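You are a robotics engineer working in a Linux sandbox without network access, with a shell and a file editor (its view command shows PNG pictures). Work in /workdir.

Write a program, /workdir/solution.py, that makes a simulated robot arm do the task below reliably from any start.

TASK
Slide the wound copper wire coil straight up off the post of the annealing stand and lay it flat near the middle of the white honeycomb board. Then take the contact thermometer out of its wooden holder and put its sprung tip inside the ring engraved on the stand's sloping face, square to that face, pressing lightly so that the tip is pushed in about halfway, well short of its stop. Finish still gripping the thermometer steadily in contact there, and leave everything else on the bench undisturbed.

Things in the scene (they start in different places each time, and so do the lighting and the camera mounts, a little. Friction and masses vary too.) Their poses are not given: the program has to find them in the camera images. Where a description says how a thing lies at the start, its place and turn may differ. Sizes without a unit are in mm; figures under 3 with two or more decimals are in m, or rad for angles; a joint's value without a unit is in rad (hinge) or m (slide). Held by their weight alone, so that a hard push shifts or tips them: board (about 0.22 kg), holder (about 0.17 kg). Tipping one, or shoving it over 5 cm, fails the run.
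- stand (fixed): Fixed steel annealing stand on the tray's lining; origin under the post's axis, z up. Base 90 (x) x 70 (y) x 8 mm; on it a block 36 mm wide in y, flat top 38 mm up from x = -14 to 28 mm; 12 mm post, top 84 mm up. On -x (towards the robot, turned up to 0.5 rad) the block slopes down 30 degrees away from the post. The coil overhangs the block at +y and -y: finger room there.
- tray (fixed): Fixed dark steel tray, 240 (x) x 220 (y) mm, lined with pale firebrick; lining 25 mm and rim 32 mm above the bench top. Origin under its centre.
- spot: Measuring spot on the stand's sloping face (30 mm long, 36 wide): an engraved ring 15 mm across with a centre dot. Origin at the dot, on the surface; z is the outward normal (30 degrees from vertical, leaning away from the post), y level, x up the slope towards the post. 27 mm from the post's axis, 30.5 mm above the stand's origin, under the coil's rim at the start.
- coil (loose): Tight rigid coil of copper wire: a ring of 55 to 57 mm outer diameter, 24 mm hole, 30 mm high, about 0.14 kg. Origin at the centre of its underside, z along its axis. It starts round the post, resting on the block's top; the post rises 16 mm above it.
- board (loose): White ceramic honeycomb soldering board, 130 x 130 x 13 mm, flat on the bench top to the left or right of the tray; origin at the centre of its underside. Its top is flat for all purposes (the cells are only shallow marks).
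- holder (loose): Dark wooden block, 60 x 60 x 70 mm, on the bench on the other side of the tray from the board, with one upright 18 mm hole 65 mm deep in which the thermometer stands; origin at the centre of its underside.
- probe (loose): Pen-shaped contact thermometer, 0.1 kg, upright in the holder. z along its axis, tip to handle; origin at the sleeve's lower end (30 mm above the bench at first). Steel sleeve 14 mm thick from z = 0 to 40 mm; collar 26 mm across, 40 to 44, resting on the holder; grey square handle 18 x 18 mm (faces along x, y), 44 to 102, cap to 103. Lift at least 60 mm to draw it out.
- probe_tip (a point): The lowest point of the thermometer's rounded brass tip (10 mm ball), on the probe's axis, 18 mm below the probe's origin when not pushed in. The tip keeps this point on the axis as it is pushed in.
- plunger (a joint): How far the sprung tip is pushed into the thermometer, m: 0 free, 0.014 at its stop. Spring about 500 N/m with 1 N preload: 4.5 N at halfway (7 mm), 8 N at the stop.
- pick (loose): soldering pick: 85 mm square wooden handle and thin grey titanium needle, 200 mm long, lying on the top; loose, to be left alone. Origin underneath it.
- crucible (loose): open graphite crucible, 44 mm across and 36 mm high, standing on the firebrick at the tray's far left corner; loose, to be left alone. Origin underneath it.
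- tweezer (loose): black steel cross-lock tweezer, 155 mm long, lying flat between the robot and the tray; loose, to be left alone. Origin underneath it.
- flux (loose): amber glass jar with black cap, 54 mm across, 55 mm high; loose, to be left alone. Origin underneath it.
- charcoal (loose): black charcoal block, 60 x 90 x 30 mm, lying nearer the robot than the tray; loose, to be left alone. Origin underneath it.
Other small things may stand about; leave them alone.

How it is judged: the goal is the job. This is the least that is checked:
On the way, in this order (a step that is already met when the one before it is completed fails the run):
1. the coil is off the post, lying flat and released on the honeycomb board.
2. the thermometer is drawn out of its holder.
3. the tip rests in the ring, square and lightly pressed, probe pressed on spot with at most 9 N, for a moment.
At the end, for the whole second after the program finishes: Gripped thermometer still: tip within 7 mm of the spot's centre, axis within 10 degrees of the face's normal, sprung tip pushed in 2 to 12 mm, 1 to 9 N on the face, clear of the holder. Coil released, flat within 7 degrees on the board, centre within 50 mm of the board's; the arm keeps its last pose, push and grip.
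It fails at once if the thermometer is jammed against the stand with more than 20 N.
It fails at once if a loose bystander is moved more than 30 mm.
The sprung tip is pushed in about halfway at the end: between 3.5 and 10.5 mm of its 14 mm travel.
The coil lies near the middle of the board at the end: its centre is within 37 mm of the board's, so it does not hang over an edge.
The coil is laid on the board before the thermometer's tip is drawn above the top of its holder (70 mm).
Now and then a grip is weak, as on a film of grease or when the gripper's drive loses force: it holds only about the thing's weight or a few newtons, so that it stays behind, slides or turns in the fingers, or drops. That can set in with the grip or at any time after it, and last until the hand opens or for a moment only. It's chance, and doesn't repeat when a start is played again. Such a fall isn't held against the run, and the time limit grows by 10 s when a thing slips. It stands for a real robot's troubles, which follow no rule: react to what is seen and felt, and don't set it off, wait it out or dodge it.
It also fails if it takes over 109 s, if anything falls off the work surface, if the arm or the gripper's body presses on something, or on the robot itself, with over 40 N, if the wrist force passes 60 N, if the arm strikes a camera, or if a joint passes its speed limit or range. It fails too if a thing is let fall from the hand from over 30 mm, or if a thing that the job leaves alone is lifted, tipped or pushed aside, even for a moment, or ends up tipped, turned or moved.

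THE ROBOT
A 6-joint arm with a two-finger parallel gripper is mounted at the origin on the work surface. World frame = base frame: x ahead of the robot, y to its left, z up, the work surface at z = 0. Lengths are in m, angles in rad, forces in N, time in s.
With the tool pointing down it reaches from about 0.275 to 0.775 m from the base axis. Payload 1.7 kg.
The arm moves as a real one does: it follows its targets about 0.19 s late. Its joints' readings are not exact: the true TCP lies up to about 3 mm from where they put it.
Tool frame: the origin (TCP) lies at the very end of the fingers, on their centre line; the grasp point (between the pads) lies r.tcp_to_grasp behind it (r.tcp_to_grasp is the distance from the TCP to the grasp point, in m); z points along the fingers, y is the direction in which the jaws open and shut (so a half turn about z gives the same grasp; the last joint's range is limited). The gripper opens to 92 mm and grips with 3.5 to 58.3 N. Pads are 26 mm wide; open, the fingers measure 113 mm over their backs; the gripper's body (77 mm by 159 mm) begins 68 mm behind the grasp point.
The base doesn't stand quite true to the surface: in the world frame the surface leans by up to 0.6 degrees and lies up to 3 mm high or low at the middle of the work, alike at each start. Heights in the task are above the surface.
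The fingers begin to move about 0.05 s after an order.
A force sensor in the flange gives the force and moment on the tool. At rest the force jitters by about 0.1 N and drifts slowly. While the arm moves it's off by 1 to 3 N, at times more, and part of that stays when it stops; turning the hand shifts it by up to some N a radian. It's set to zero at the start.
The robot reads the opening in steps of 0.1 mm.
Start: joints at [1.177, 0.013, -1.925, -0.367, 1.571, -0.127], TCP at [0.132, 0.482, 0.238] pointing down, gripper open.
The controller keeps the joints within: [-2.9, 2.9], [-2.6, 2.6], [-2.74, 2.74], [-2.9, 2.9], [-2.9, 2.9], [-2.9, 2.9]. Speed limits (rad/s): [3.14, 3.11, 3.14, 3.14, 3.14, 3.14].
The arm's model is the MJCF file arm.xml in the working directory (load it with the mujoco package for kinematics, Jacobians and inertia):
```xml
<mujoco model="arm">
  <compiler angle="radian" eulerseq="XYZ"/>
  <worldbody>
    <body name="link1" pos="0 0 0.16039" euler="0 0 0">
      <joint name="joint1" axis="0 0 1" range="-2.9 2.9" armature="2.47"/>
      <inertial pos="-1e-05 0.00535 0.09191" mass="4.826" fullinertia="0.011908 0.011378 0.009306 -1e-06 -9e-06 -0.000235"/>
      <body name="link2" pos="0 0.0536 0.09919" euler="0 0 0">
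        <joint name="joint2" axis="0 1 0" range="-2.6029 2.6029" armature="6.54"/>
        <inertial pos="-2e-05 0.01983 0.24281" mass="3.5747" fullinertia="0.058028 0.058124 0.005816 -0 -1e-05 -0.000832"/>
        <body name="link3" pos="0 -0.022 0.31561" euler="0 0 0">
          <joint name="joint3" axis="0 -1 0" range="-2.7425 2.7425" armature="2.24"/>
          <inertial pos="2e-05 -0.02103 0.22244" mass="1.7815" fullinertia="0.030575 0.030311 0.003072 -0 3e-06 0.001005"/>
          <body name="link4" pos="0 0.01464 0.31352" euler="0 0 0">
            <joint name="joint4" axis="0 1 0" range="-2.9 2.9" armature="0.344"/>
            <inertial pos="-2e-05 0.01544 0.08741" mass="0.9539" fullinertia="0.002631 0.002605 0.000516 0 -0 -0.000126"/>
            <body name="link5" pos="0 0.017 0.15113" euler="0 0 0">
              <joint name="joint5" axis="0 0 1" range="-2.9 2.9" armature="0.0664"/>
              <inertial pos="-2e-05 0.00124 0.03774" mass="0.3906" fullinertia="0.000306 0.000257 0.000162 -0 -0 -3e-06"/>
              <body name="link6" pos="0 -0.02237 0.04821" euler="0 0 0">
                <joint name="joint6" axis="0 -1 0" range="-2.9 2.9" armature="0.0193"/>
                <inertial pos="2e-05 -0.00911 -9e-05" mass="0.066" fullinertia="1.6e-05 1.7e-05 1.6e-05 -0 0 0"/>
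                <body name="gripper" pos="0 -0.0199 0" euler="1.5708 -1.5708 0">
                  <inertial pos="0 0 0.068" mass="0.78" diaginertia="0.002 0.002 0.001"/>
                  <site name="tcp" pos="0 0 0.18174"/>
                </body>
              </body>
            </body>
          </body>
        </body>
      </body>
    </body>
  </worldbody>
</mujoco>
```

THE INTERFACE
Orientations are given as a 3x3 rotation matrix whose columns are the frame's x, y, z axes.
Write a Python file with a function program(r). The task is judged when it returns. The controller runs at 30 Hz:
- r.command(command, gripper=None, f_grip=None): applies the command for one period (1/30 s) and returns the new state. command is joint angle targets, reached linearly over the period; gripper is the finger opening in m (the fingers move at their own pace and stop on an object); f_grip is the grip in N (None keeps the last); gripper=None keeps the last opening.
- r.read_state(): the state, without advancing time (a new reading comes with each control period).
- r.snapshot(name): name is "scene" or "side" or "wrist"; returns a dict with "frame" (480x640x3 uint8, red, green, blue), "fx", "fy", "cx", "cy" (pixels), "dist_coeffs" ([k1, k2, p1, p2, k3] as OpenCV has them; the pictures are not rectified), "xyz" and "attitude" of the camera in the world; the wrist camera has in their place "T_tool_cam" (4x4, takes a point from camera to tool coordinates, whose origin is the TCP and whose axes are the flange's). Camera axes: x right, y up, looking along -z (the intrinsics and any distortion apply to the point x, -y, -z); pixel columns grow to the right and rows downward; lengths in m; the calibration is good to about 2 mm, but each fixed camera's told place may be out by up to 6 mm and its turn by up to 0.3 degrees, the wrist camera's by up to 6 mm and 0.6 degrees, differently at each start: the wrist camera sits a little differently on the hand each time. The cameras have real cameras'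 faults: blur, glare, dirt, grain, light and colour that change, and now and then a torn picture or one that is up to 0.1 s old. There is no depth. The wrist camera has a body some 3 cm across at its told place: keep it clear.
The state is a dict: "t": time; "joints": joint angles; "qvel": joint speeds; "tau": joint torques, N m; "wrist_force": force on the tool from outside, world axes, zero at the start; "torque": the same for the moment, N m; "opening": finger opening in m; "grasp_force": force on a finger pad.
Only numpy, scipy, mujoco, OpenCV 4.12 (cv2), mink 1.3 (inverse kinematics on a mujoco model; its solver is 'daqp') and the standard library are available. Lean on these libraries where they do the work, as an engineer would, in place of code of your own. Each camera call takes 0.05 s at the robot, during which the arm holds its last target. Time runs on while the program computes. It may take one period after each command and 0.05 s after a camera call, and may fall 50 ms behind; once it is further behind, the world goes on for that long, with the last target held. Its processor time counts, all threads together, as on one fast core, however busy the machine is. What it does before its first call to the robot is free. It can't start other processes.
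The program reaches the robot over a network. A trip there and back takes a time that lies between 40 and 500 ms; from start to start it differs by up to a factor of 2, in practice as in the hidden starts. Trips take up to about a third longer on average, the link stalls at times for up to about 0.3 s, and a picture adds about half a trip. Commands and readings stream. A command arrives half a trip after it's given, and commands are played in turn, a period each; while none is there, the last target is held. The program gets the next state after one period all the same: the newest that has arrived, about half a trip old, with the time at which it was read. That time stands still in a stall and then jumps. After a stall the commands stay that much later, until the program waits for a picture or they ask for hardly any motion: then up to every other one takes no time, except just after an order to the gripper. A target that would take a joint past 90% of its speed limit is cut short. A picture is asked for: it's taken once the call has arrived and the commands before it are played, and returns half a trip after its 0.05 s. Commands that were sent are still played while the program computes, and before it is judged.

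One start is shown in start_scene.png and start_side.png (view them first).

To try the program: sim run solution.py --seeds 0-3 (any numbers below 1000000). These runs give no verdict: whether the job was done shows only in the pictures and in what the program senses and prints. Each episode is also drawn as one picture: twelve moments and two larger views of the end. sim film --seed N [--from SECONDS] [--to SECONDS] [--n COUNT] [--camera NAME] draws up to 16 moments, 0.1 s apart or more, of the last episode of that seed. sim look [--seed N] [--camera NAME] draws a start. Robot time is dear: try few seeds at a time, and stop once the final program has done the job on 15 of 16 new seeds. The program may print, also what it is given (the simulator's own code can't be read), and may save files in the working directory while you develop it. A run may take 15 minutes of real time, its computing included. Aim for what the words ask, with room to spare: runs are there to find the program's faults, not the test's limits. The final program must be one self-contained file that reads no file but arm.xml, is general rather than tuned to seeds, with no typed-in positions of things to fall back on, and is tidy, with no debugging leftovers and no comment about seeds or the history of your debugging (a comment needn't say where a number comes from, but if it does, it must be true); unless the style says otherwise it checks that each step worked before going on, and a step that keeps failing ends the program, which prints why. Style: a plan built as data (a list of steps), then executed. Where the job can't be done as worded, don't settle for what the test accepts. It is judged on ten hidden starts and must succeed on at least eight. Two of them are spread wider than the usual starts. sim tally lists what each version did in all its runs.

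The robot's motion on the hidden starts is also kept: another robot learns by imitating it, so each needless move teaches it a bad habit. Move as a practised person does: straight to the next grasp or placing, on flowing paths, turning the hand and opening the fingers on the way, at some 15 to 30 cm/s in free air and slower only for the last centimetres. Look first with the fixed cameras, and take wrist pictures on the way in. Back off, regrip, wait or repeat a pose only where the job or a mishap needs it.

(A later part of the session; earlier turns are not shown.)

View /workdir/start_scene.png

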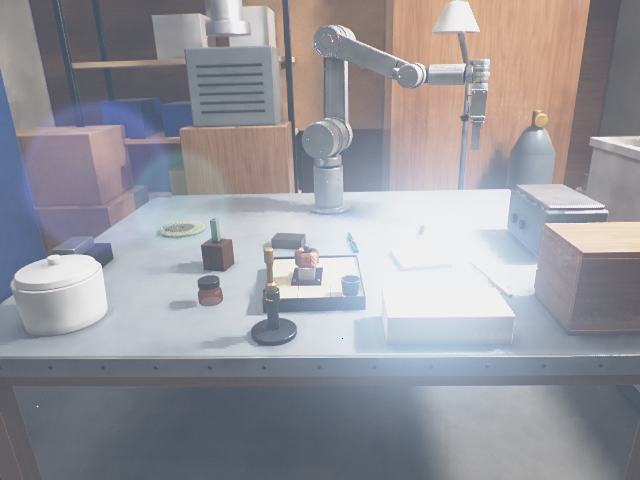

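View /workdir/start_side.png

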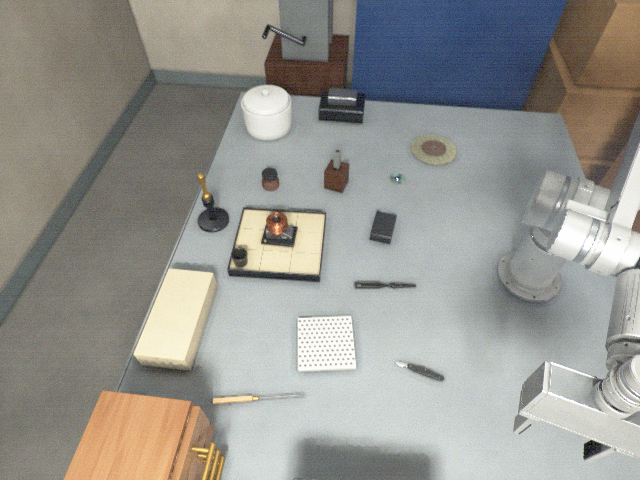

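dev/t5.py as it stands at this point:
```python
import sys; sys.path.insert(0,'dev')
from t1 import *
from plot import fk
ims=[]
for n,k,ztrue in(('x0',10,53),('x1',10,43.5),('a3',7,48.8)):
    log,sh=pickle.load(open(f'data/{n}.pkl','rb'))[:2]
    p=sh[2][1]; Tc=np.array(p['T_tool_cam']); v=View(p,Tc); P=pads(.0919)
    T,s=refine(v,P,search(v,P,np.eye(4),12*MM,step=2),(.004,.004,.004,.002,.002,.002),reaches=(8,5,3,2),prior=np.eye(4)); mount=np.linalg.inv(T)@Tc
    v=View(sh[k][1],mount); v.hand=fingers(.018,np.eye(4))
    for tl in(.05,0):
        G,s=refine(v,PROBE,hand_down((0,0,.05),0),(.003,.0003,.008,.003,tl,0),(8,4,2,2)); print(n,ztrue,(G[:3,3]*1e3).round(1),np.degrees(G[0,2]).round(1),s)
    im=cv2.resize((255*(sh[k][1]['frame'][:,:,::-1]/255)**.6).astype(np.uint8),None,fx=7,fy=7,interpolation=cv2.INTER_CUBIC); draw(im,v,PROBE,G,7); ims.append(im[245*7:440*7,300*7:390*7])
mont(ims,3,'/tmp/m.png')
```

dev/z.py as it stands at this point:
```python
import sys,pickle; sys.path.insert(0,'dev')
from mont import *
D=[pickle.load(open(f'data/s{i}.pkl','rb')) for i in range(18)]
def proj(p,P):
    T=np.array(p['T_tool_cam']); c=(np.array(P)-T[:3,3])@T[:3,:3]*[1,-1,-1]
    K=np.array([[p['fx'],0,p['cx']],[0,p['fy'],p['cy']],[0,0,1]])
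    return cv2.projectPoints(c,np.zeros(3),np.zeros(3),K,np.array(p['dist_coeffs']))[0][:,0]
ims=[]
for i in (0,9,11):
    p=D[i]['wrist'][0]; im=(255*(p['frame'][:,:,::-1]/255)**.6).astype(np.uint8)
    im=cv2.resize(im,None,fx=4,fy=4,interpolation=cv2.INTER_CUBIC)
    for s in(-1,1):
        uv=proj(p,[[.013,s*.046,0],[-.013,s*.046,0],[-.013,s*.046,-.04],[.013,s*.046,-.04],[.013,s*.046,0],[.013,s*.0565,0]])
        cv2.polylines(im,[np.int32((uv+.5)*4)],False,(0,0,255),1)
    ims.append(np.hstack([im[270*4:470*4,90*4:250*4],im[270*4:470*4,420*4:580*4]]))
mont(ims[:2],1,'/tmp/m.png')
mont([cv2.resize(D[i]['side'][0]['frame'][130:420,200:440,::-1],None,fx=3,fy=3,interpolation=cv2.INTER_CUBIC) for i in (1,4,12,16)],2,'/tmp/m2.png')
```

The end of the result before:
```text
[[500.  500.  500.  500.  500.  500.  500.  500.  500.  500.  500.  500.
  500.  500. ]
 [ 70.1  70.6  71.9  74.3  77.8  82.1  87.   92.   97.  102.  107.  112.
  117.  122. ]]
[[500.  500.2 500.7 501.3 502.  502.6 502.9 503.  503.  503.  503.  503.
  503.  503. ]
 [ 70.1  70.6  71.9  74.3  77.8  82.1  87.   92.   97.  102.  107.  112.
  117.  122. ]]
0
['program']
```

```bash
cd /workdir && md5sum solution.py && sim run solution.py --seeds 100-103
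```

```text
454f2fc48aa19a1d95ff2cbbc1965674  solution.py
seed 100: ran (28.85 s, 0.89 s of it while the program computed)
  peaks (forces smoothed over 0.04 s; joint_speed as a share of its limit): {'wrist_N': 7.82, 'joint_speed': 0.28}
  printed:
    the tip is 0.8 mm from the dot and 0.3 degrees off square, pressed with 4.5 N
    Done: the coil lies on the board and the thermometer is held in the ring.
seed 101: ran (28.32 s, 0.75 s of it while the program computed)
  peaks (forces smoothed over 0.04 s; joint_speed as a share of its limit): {'wrist_N': 17.01, 'joint_speed': 0.39}
  printed:
    the tip is 0.5 mm from the dot and 0.2 degrees off square, pressed with 4.0 N
    Done: the coil lies on the board and the thermometer is held in the ring.
seed 102: ran (27.35 s, 0.86 s of it while the program computed)
  peaks (forces smoothed over 0.04 s; joint_speed as a share of its limit): {'wrist_N': 7.27, 'joint_speed': 0.37}
  printed:
    the tip is 0.7 mm from the dot and 0.3 degrees off square, pressed with 4.0 N
    Done: the coil lies on the board and the thermometer is held in the ring.
seed 103: ran (28.32 s, 0.49 s of it while the program computed)
  peaks (forces smoothed over 0.04 s; joint_speed as a share of its limit): {'wrist_N': 14.06, 'joint_speed': 0.41}
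  printed:
    19.8 s, bring the thermometer: the grip on the thermometer faded
    the tip is 0.4 mm from the dot and 0.6 degrees off square, pressed with 3.9 N
    Done: the coil lies on the board and the thermometer is held in the ring.
seed 100 drawn, picture: /workdir/pics/film_50_100.png
seed 101 drawn, picture: /workdir/pics/film_50_101.png
seed 102 drawn, picture: /workdir/pics/film_50_102.png
seed 103 drawn, picture: /workdir/pics/film_50_103.png
4 run
```

```bash
cd /workdir && cat > dev/endm.py <<'E'
import sys,glob,cv2,numpy as np
ims=[]
for s in sys.argv[1:]:
    f=sorted(glob.glob(f'pics/film_*_{s}.png'),key=lambda p:int(p.split('_')[1]))[-1]
    im=cv2.imread(f)[675:]; w=im[60:400,150:450]; sd=cv2.resize(im[60:400,750:1090],None,fx=1,fy=1)
    o=np.hstack([w,sd]); cv2.putText(o,s,(5,22),0,.7,(0,255,0),2); ims.append(cv2.resize(o,None,fx=1.4,fy=1.4,interpolation=cv2.INTER_CUBIC))
while len(ims)%2: ims.append(ims[0]*0)
cv2.imwrite('/tmp/m.png',np.vstack([np.hstack(ims[i:i+2]) for i in range(0,len(ims),2)]))
E
python dev/endm.py 100 101 102 103
```

View /tmp/m.png

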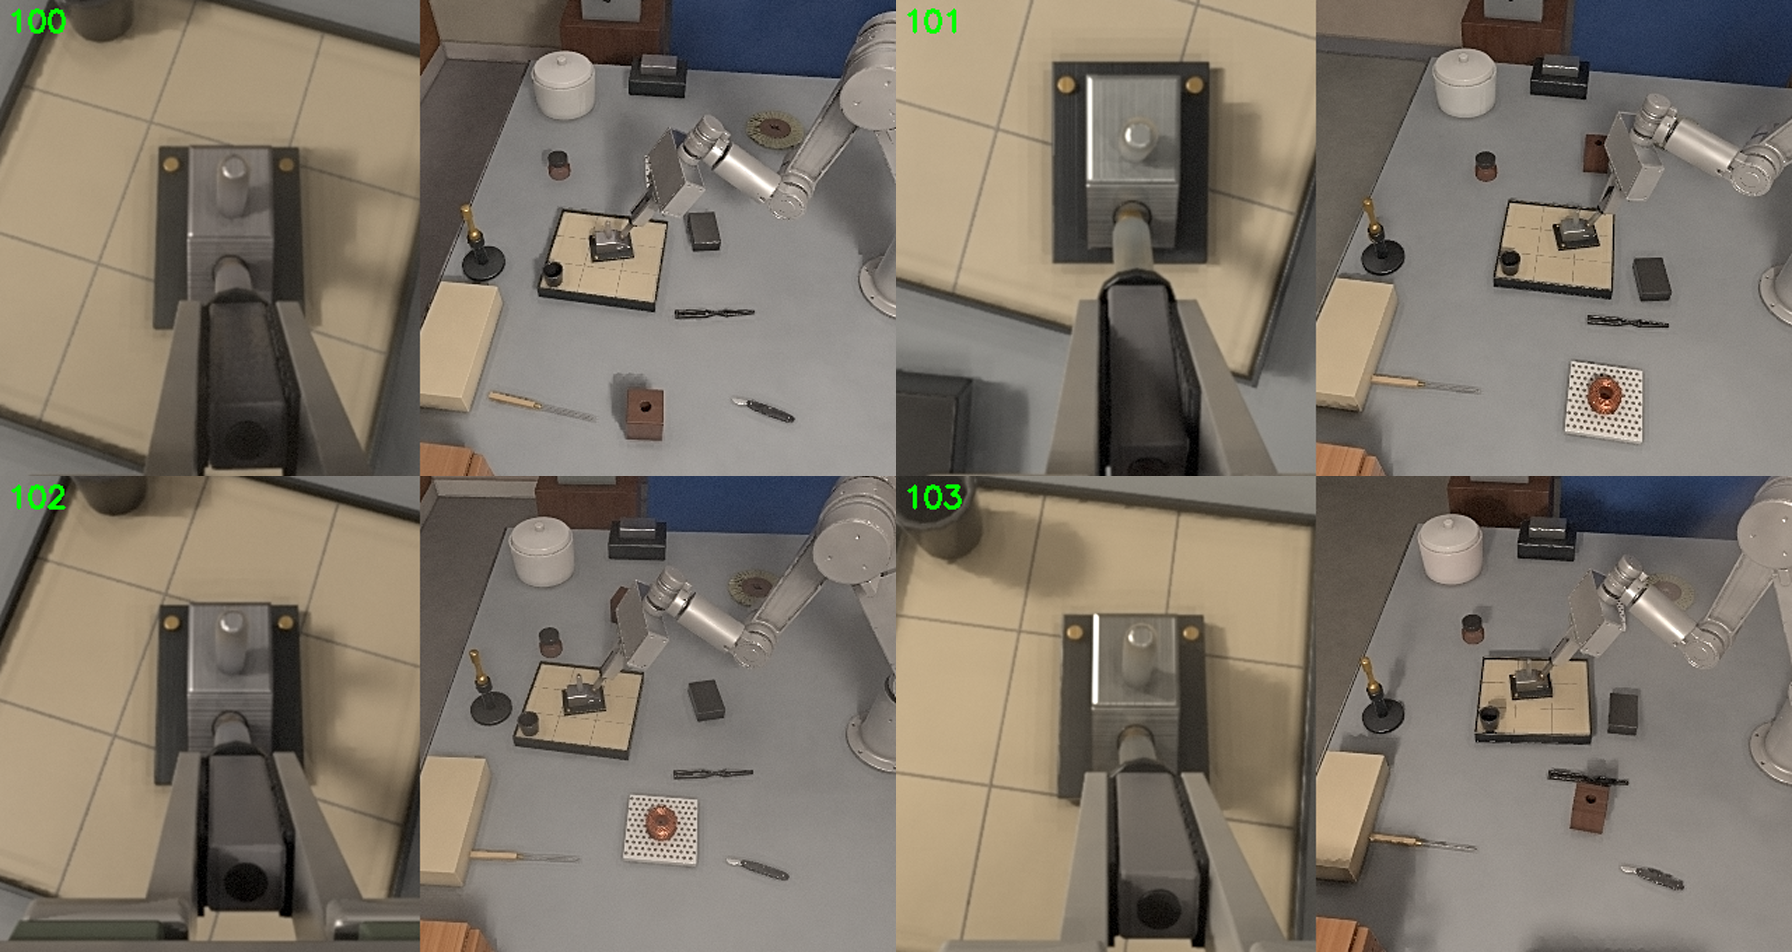

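```bash
cd /workdir && sim run solution.py --seeds 104-107 | grep -v drawn; python dev/endm.py 104 105 106 107
```

View /tmp/m.png

```text
seed 104: ran (29.19 s, 0.72 s of it while the program computed)
  peaks (forces smoothed over 0.04 s; joint_speed as a share of its limit): {'wrist_N': 9.26, 'joint_speed': 0.31}
  printed:
    the tip is 0.7 mm from the dot and 0.2 degrees off square, pressed with 4.6 N
    Done: the coil lies on the board and the thermometer is held in the ring.
seed 105: ran (25.81 s, 0.84 s of it while the program computed)
  peaks (forces smoothed over 0.04 s; joint_speed as a share of its limit): {'wrist_N': 9.98, 'joint_speed': 0.41}
  printed:
    the tip is 0.4 mm from the dot and 0.2 degrees off square, pressed with 4.1 N
    Done: the coil lies on the board and the thermometer is held in the ring.
seed 106: ran (25.89 s, 0.73 s of it while the program computed)
  peaks (forces smoothed over 0.04 s; joint_speed as a share of its limit): {'wrist_N': 13.77, 'joint_speed': 0.39}
  printed:
    the tip is 0.7 mm from the dot and 0.6 degrees off square, pressed with 3.9 N
    Done: the coil lies on the board and the thermometer is held in the ring.
seed 107: ran (27.82 s, 0.76 s of it while the program computed)
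  peaks (forces smoothed over 0.04 s; joint_speed as a share of its limit): {'wrist_N': 11.12, 'joint_speed': 0.44}
  printed:
    the tip is 0.3 mm from the dot and 0.1 degrees off square, pressed with 3.8 N
    Done: the coil lies on the board and the thermometer is held in the ring.
4 run
```

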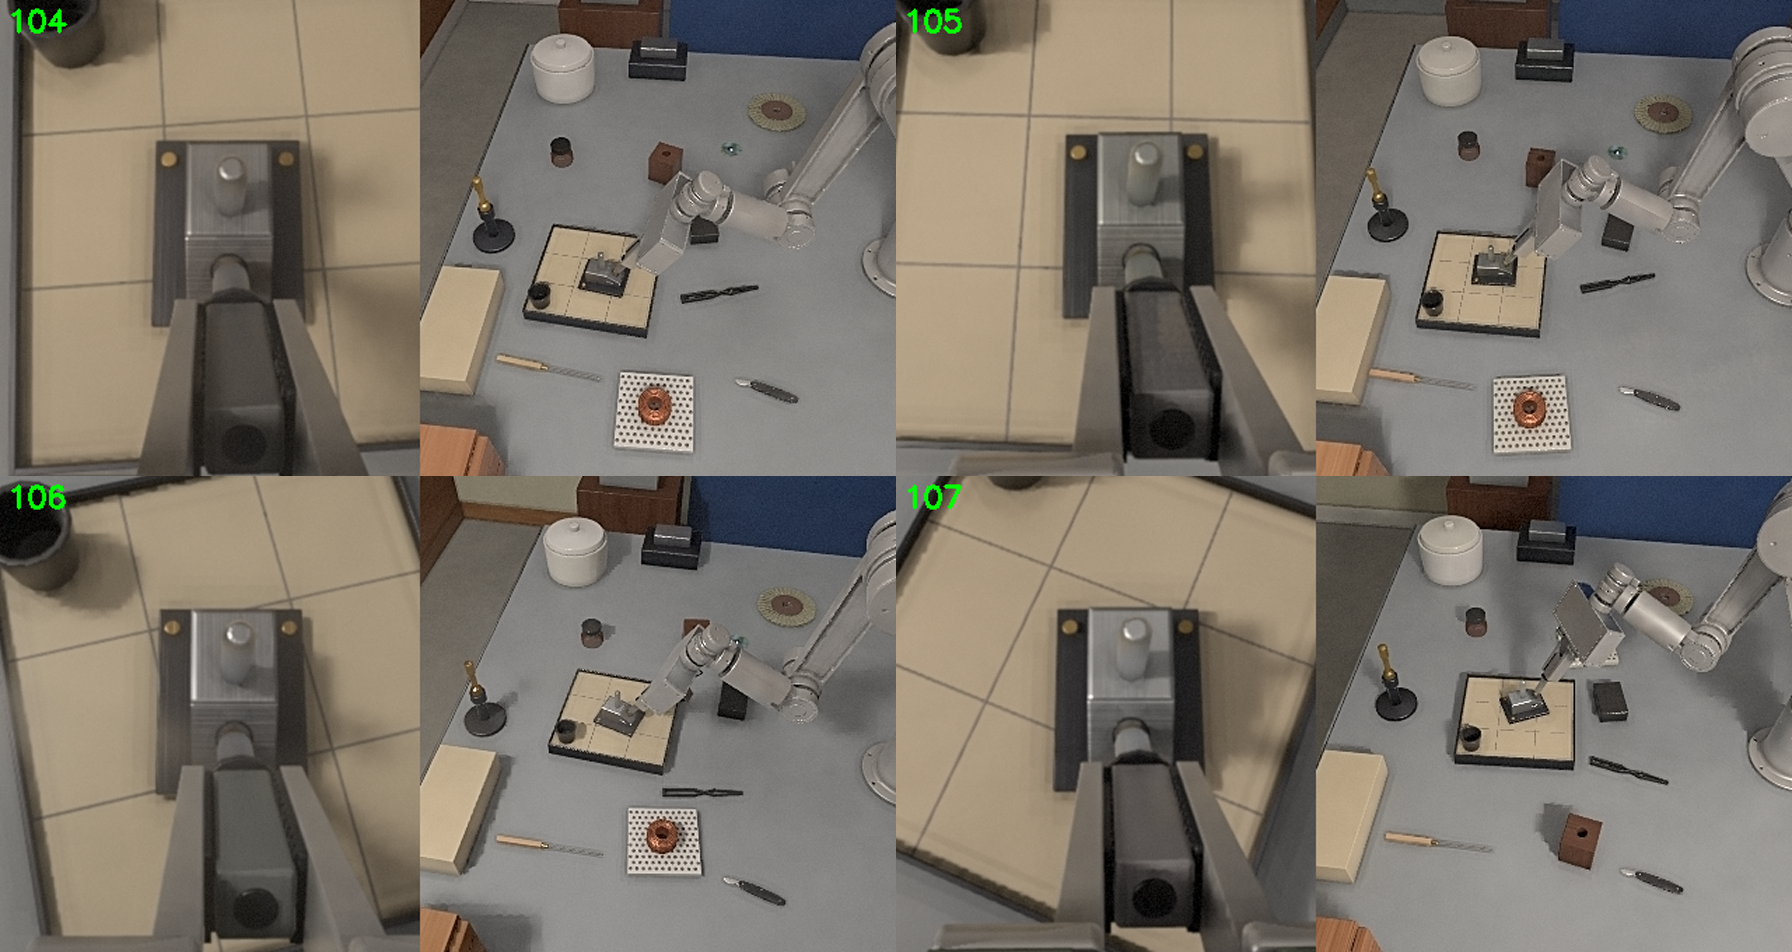

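```bash
cd /workdir && sim run solution.py --seeds 108-111 | grep -v drawn; python dev/endm.py 108 109 110 111
```

View /tmp/m.png

```text
seed 108: ran (29.33 s, 0.66 s of it while the program computed)
  peaks (forces smoothed over 0.04 s; joint_speed as a share of its limit): {'wrist_N': 14.72, 'joint_speed': 0.41}
  printed:
    the tip is 0.3 mm from the dot and 0.4 degrees off square, pressed with 4.2 N
    Done: the coil lies on the board and the thermometer is held in the ring.
seed 109: ran (27.25 s, 0.39 s of it while the program computed)
  peaks (forces smoothed over 0.04 s; joint_speed as a share of its limit): {'wrist_N': 9.49, 'joint_speed': 0.33}
  printed:
    the tip is 1.7 mm from the dot and 0.1 degrees off square, pressed with 4.8 N
    Done: the coil lies on the board and the thermometer is held in the ring.
seed 110: ran (27.17 s, 0.57 s of it while the program computed)
  peaks (forces smoothed over 0.04 s; joint_speed as a share of its limit): {'wrist_N': 9.06, 'joint_speed': 0.33}
  printed:
    the tip is 0.8 mm from the dot and 0.1 degrees off square, pressed with 4.7 N
    Done: the coil lies on the board and the thermometer is held in the ring.
seed 111: ran (26.52 s, 0.42 s of it while the program computed)
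  peaks (forces smoothed over 0.04 s; joint_speed as a share of its limit): {'wrist_N': 10.02, 'joint_speed': 0.39}
  printed:
    the tip is 0.5 mm from the dot and 0.3 degrees off square, pressed with 4.6 N
    Done: the coil lies on the board and the thermometer is held in the ring.
4 run
```

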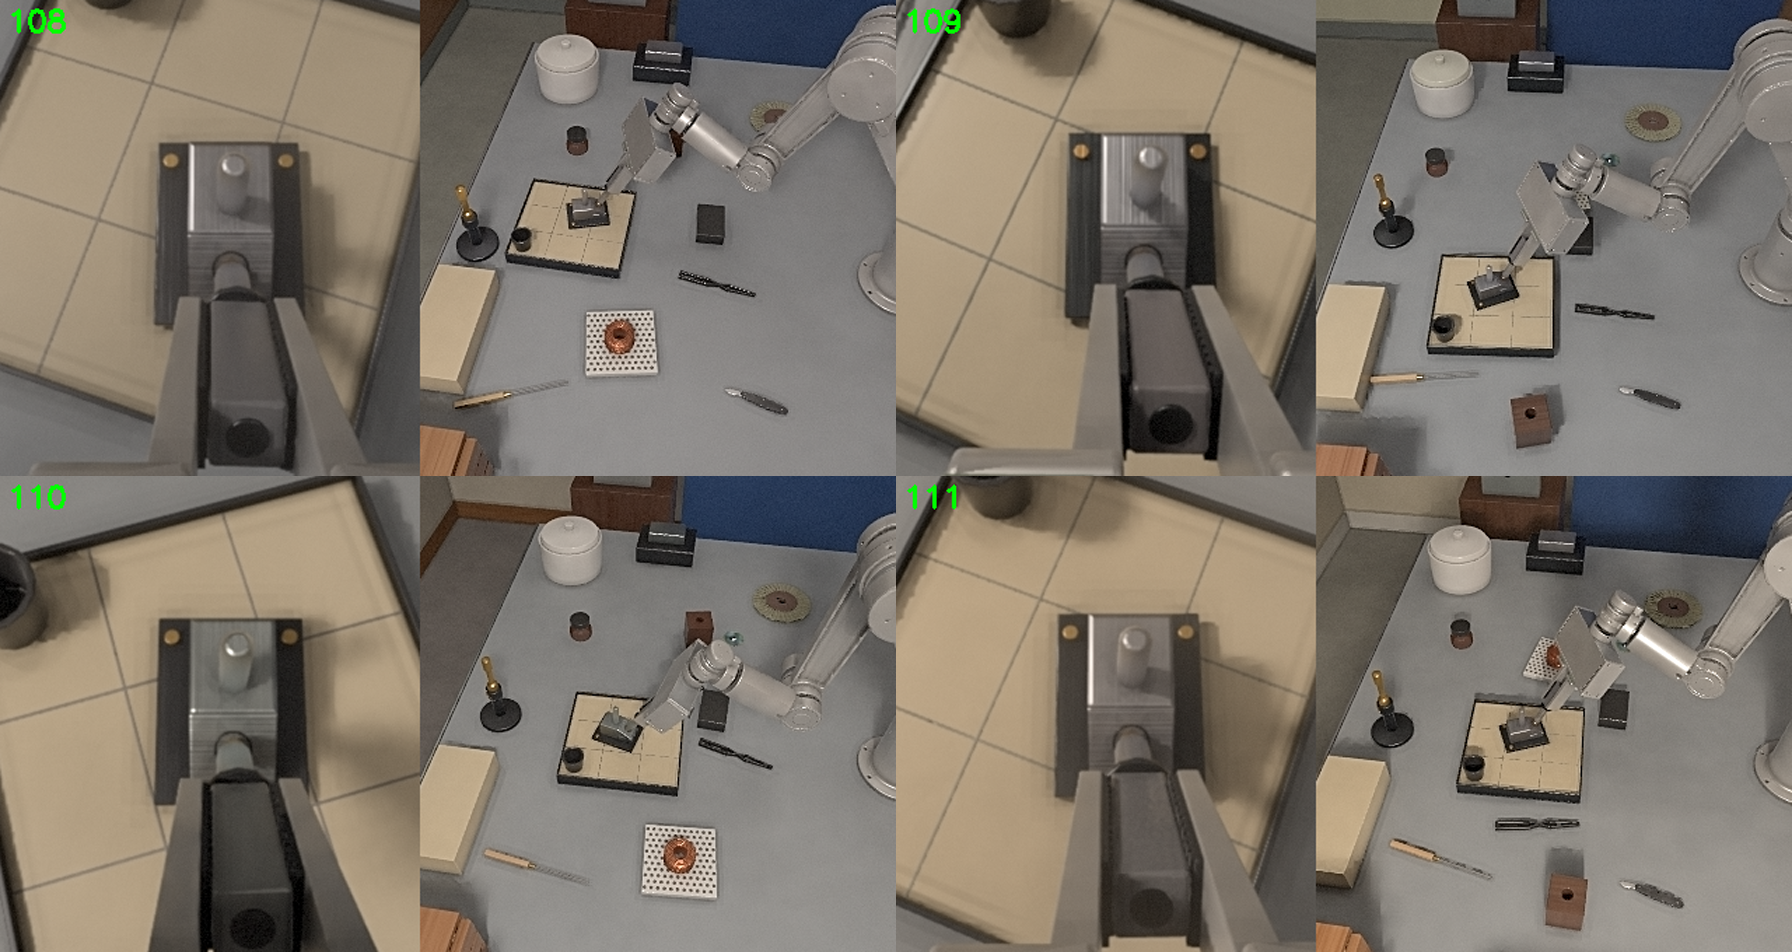

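```bash
cd /workdir && sim run solution.py --seeds 112-115 | grep -v drawn; python dev/endm.py 112 113 114 115
python - <<'E'
import glob,cv2,numpy as np
ims=[]
for s in range(100,116):
    f=sorted(glob.glob(f'/workdir/pics/film_*_{s}.png'))[-1]; im=cv2.imread(f)
    a=im[85:165,45:225]; b=im[450+85:450+165,900+45:900+225]
    o=cv2.resize(np.vstack([a,b]),None,fx=2.5,fy=2.0,interpolation=cv2.INTER_CUBIC); cv2.putText(o,str(s),(5,20),0,.6,(0,255,0),2); ims.append(o)
cv2.imwrite('/tmp/m2.png',np.vstack([np.hstack(ims[i:i+4]) for i in range(0,16,4)]))
E
```

View /tmp/m.png

View /tmp/m2.png

```text
seed 112: ran (28.63 s, 0.69 s of it while the program computed)
  peaks (forces smoothed over 0.04 s; joint_speed as a share of its limit): {'wrist_N': 8.28, 'joint_speed': 0.32}
  printed:
    the tip is 0.8 mm from the dot and 0.1 degrees off square, pressed with 3.8 N
    Done: the coil lies on the board and the thermometer is held in the ring.
seed 113: ran (27.17 s, 1.15 s of it while the program computed)
  peaks (forces smoothed over 0.04 s; joint_speed as a share of its limit): {'wrist_N': 12.84, 'joint_speed': 0.45}
  printed:
    the tip is 0.7 mm from the dot and 0.2 degrees off square, pressed with 4.0 N
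    Done: the coil lies on the board and the thermometer is held in the ring.
seed 114: ran (27.94 s, 0.71 s of it while the program computed)
  peaks (forces smoothed over 0.04 s; joint_speed as a share of its limit): {'wrist_N': 16.5, 'joint_speed': 0.4}
  printed:
    the tip is 1.2 mm from the dot and 0.1 degrees off square, pressed with 3.8 N
    Done: the coil lies on the board and the thermometer is held in the ring.
seed 115: ran (29.24 s, 0.72 s of it while the program computed)
  peaks (forces smoothed over 0.04 s; joint_speed as a share of its limit): {'wrist_N': 15.01, 'joint_speed': 0.39}
  printed:
    the tip is 0.2 mm from the dot and 0.0 degrees off square, pressed with 4.6 N
    Done: the coil lies on the board and the thermometer is held in the ring.
4 run
```

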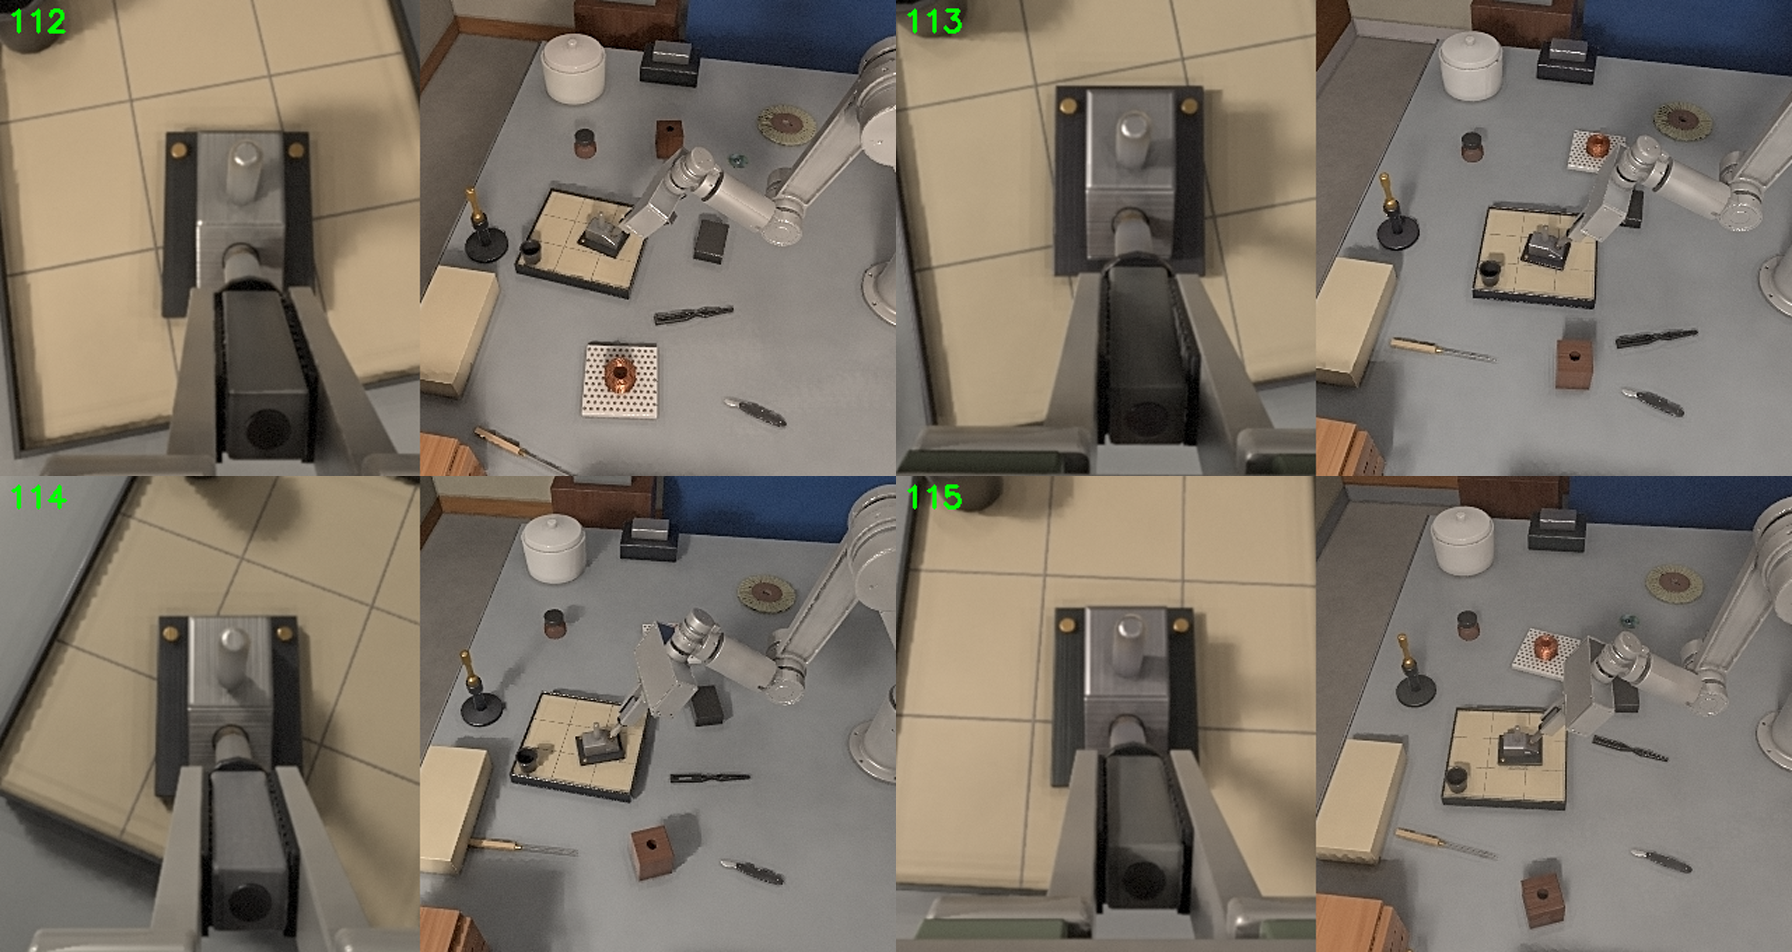

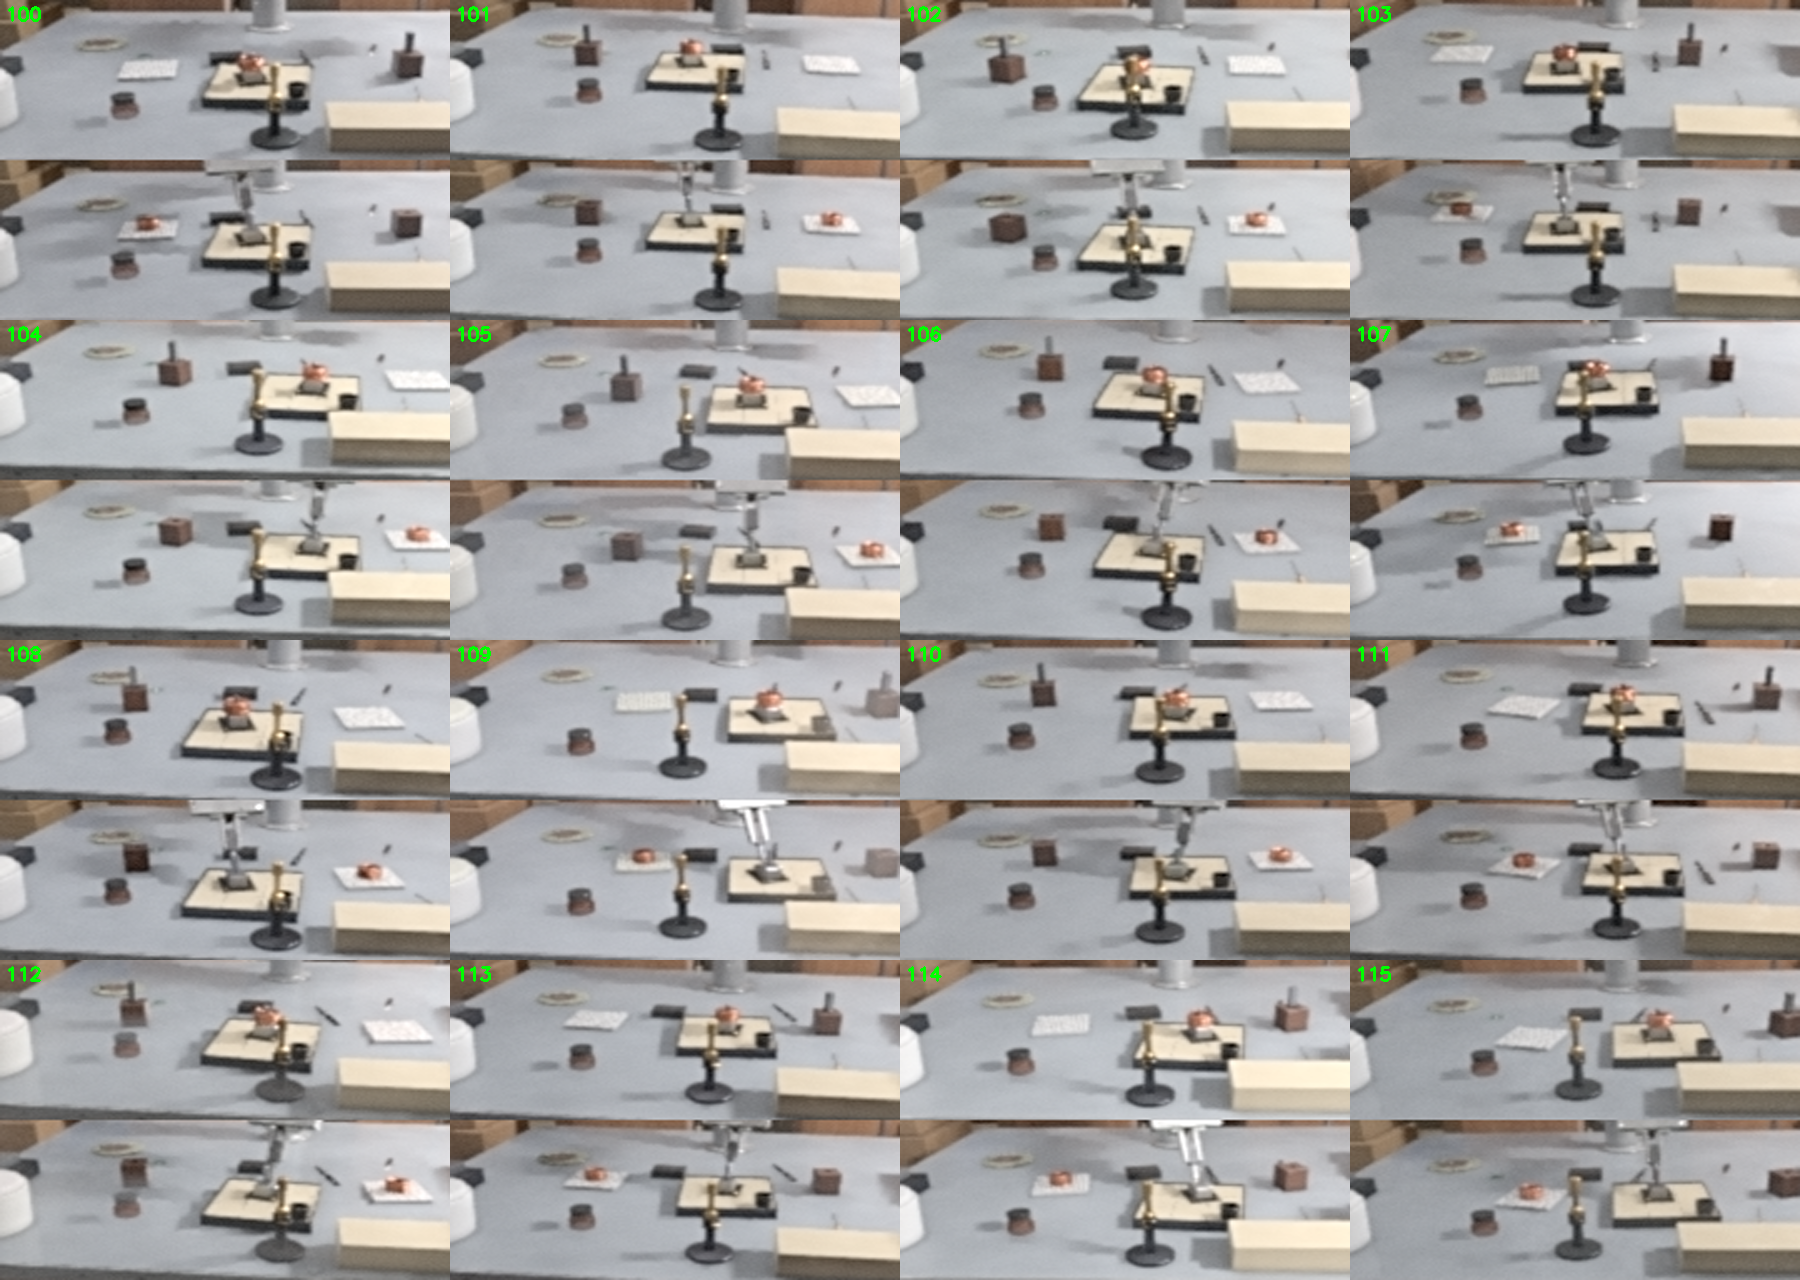

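```bash
cd /workdir && md5sum solution.py && wc -l solution.py && grep -n -i -E "seed|debug|todo|open\(|pickle" solution.py; sim tally | cut -c1-220 | tail -60
```

```text
454f2fc48aa19a1d95ff2cbbc1965674  solution.py
1362 solution.py
version 1, dev/grab.py: 2 runs, on seeds 0-1; peak wrist force 0 N, highest fall 0 mm, largest shift of a thing to be left alone 0 mm
version 2, dev/grab.py: 16 runs, on seeds 2-17; peak wrist force 0 N, highest fall 0 mm, largest shift of a thing to be left alone 0 mm
version 3, dev/x.py: 2 runs, on seeds 0-1; peak wrist force 20 N, highest fall 1 mm, largest shift of a thing to be left alone 0 mm
version 4, dev/x.py: 4 runs, on seeds 2-5; peak wrist force 8 N, highest fall 0 mm, largest shift of a thing to be left alone 0 mm
version 5, dev/x.py: 3 runs, on seeds 6-8; peak wrist force 14 N, highest fall 110 mm, largest shift of a thing to be left alone 35 mm
version 6, dev/x.py: 3 runs, on seeds 9-11; peak wrist force 60 N, highest fall 100 mm, largest shift of a thing to be left alone 39 mm
version 7, dev/x.py: 4 runs, on seeds 7,12-14; peak wrist force 20 N, highest fall 0 mm, largest shift of a thing to be left alone 0 mm
version 8, dev/x.py: 2 runs, on seeds 15-16; peak wrist force 13 N, highest fall 4 mm, largest shift of a thing to be left alone 0 mm
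version 9, dev/x.py: 8 runs, on seeds 20-27; peak wrist force 18 N, highest fall 0 mm, largest shift of a thing to be left alone 0 mm
version 10, dev/x.py: 1 runs, on seeds 27; peak wrist force 16 N, highest fall 0 mm, largest shift of a thing to be left alone 0 mm
version 11, dev/x.py: 1 runs, on seeds 11; peak wrist force 10 N, highest fall 85 mm, largest shift of a thing to be left alone 0 mm
version 12, solution.py as it stands: 16 runs, on seeds 100-115; peak wrist force 17 N, highest fall 0 mm, largest shift of a thing to be left alone 0 mm
```

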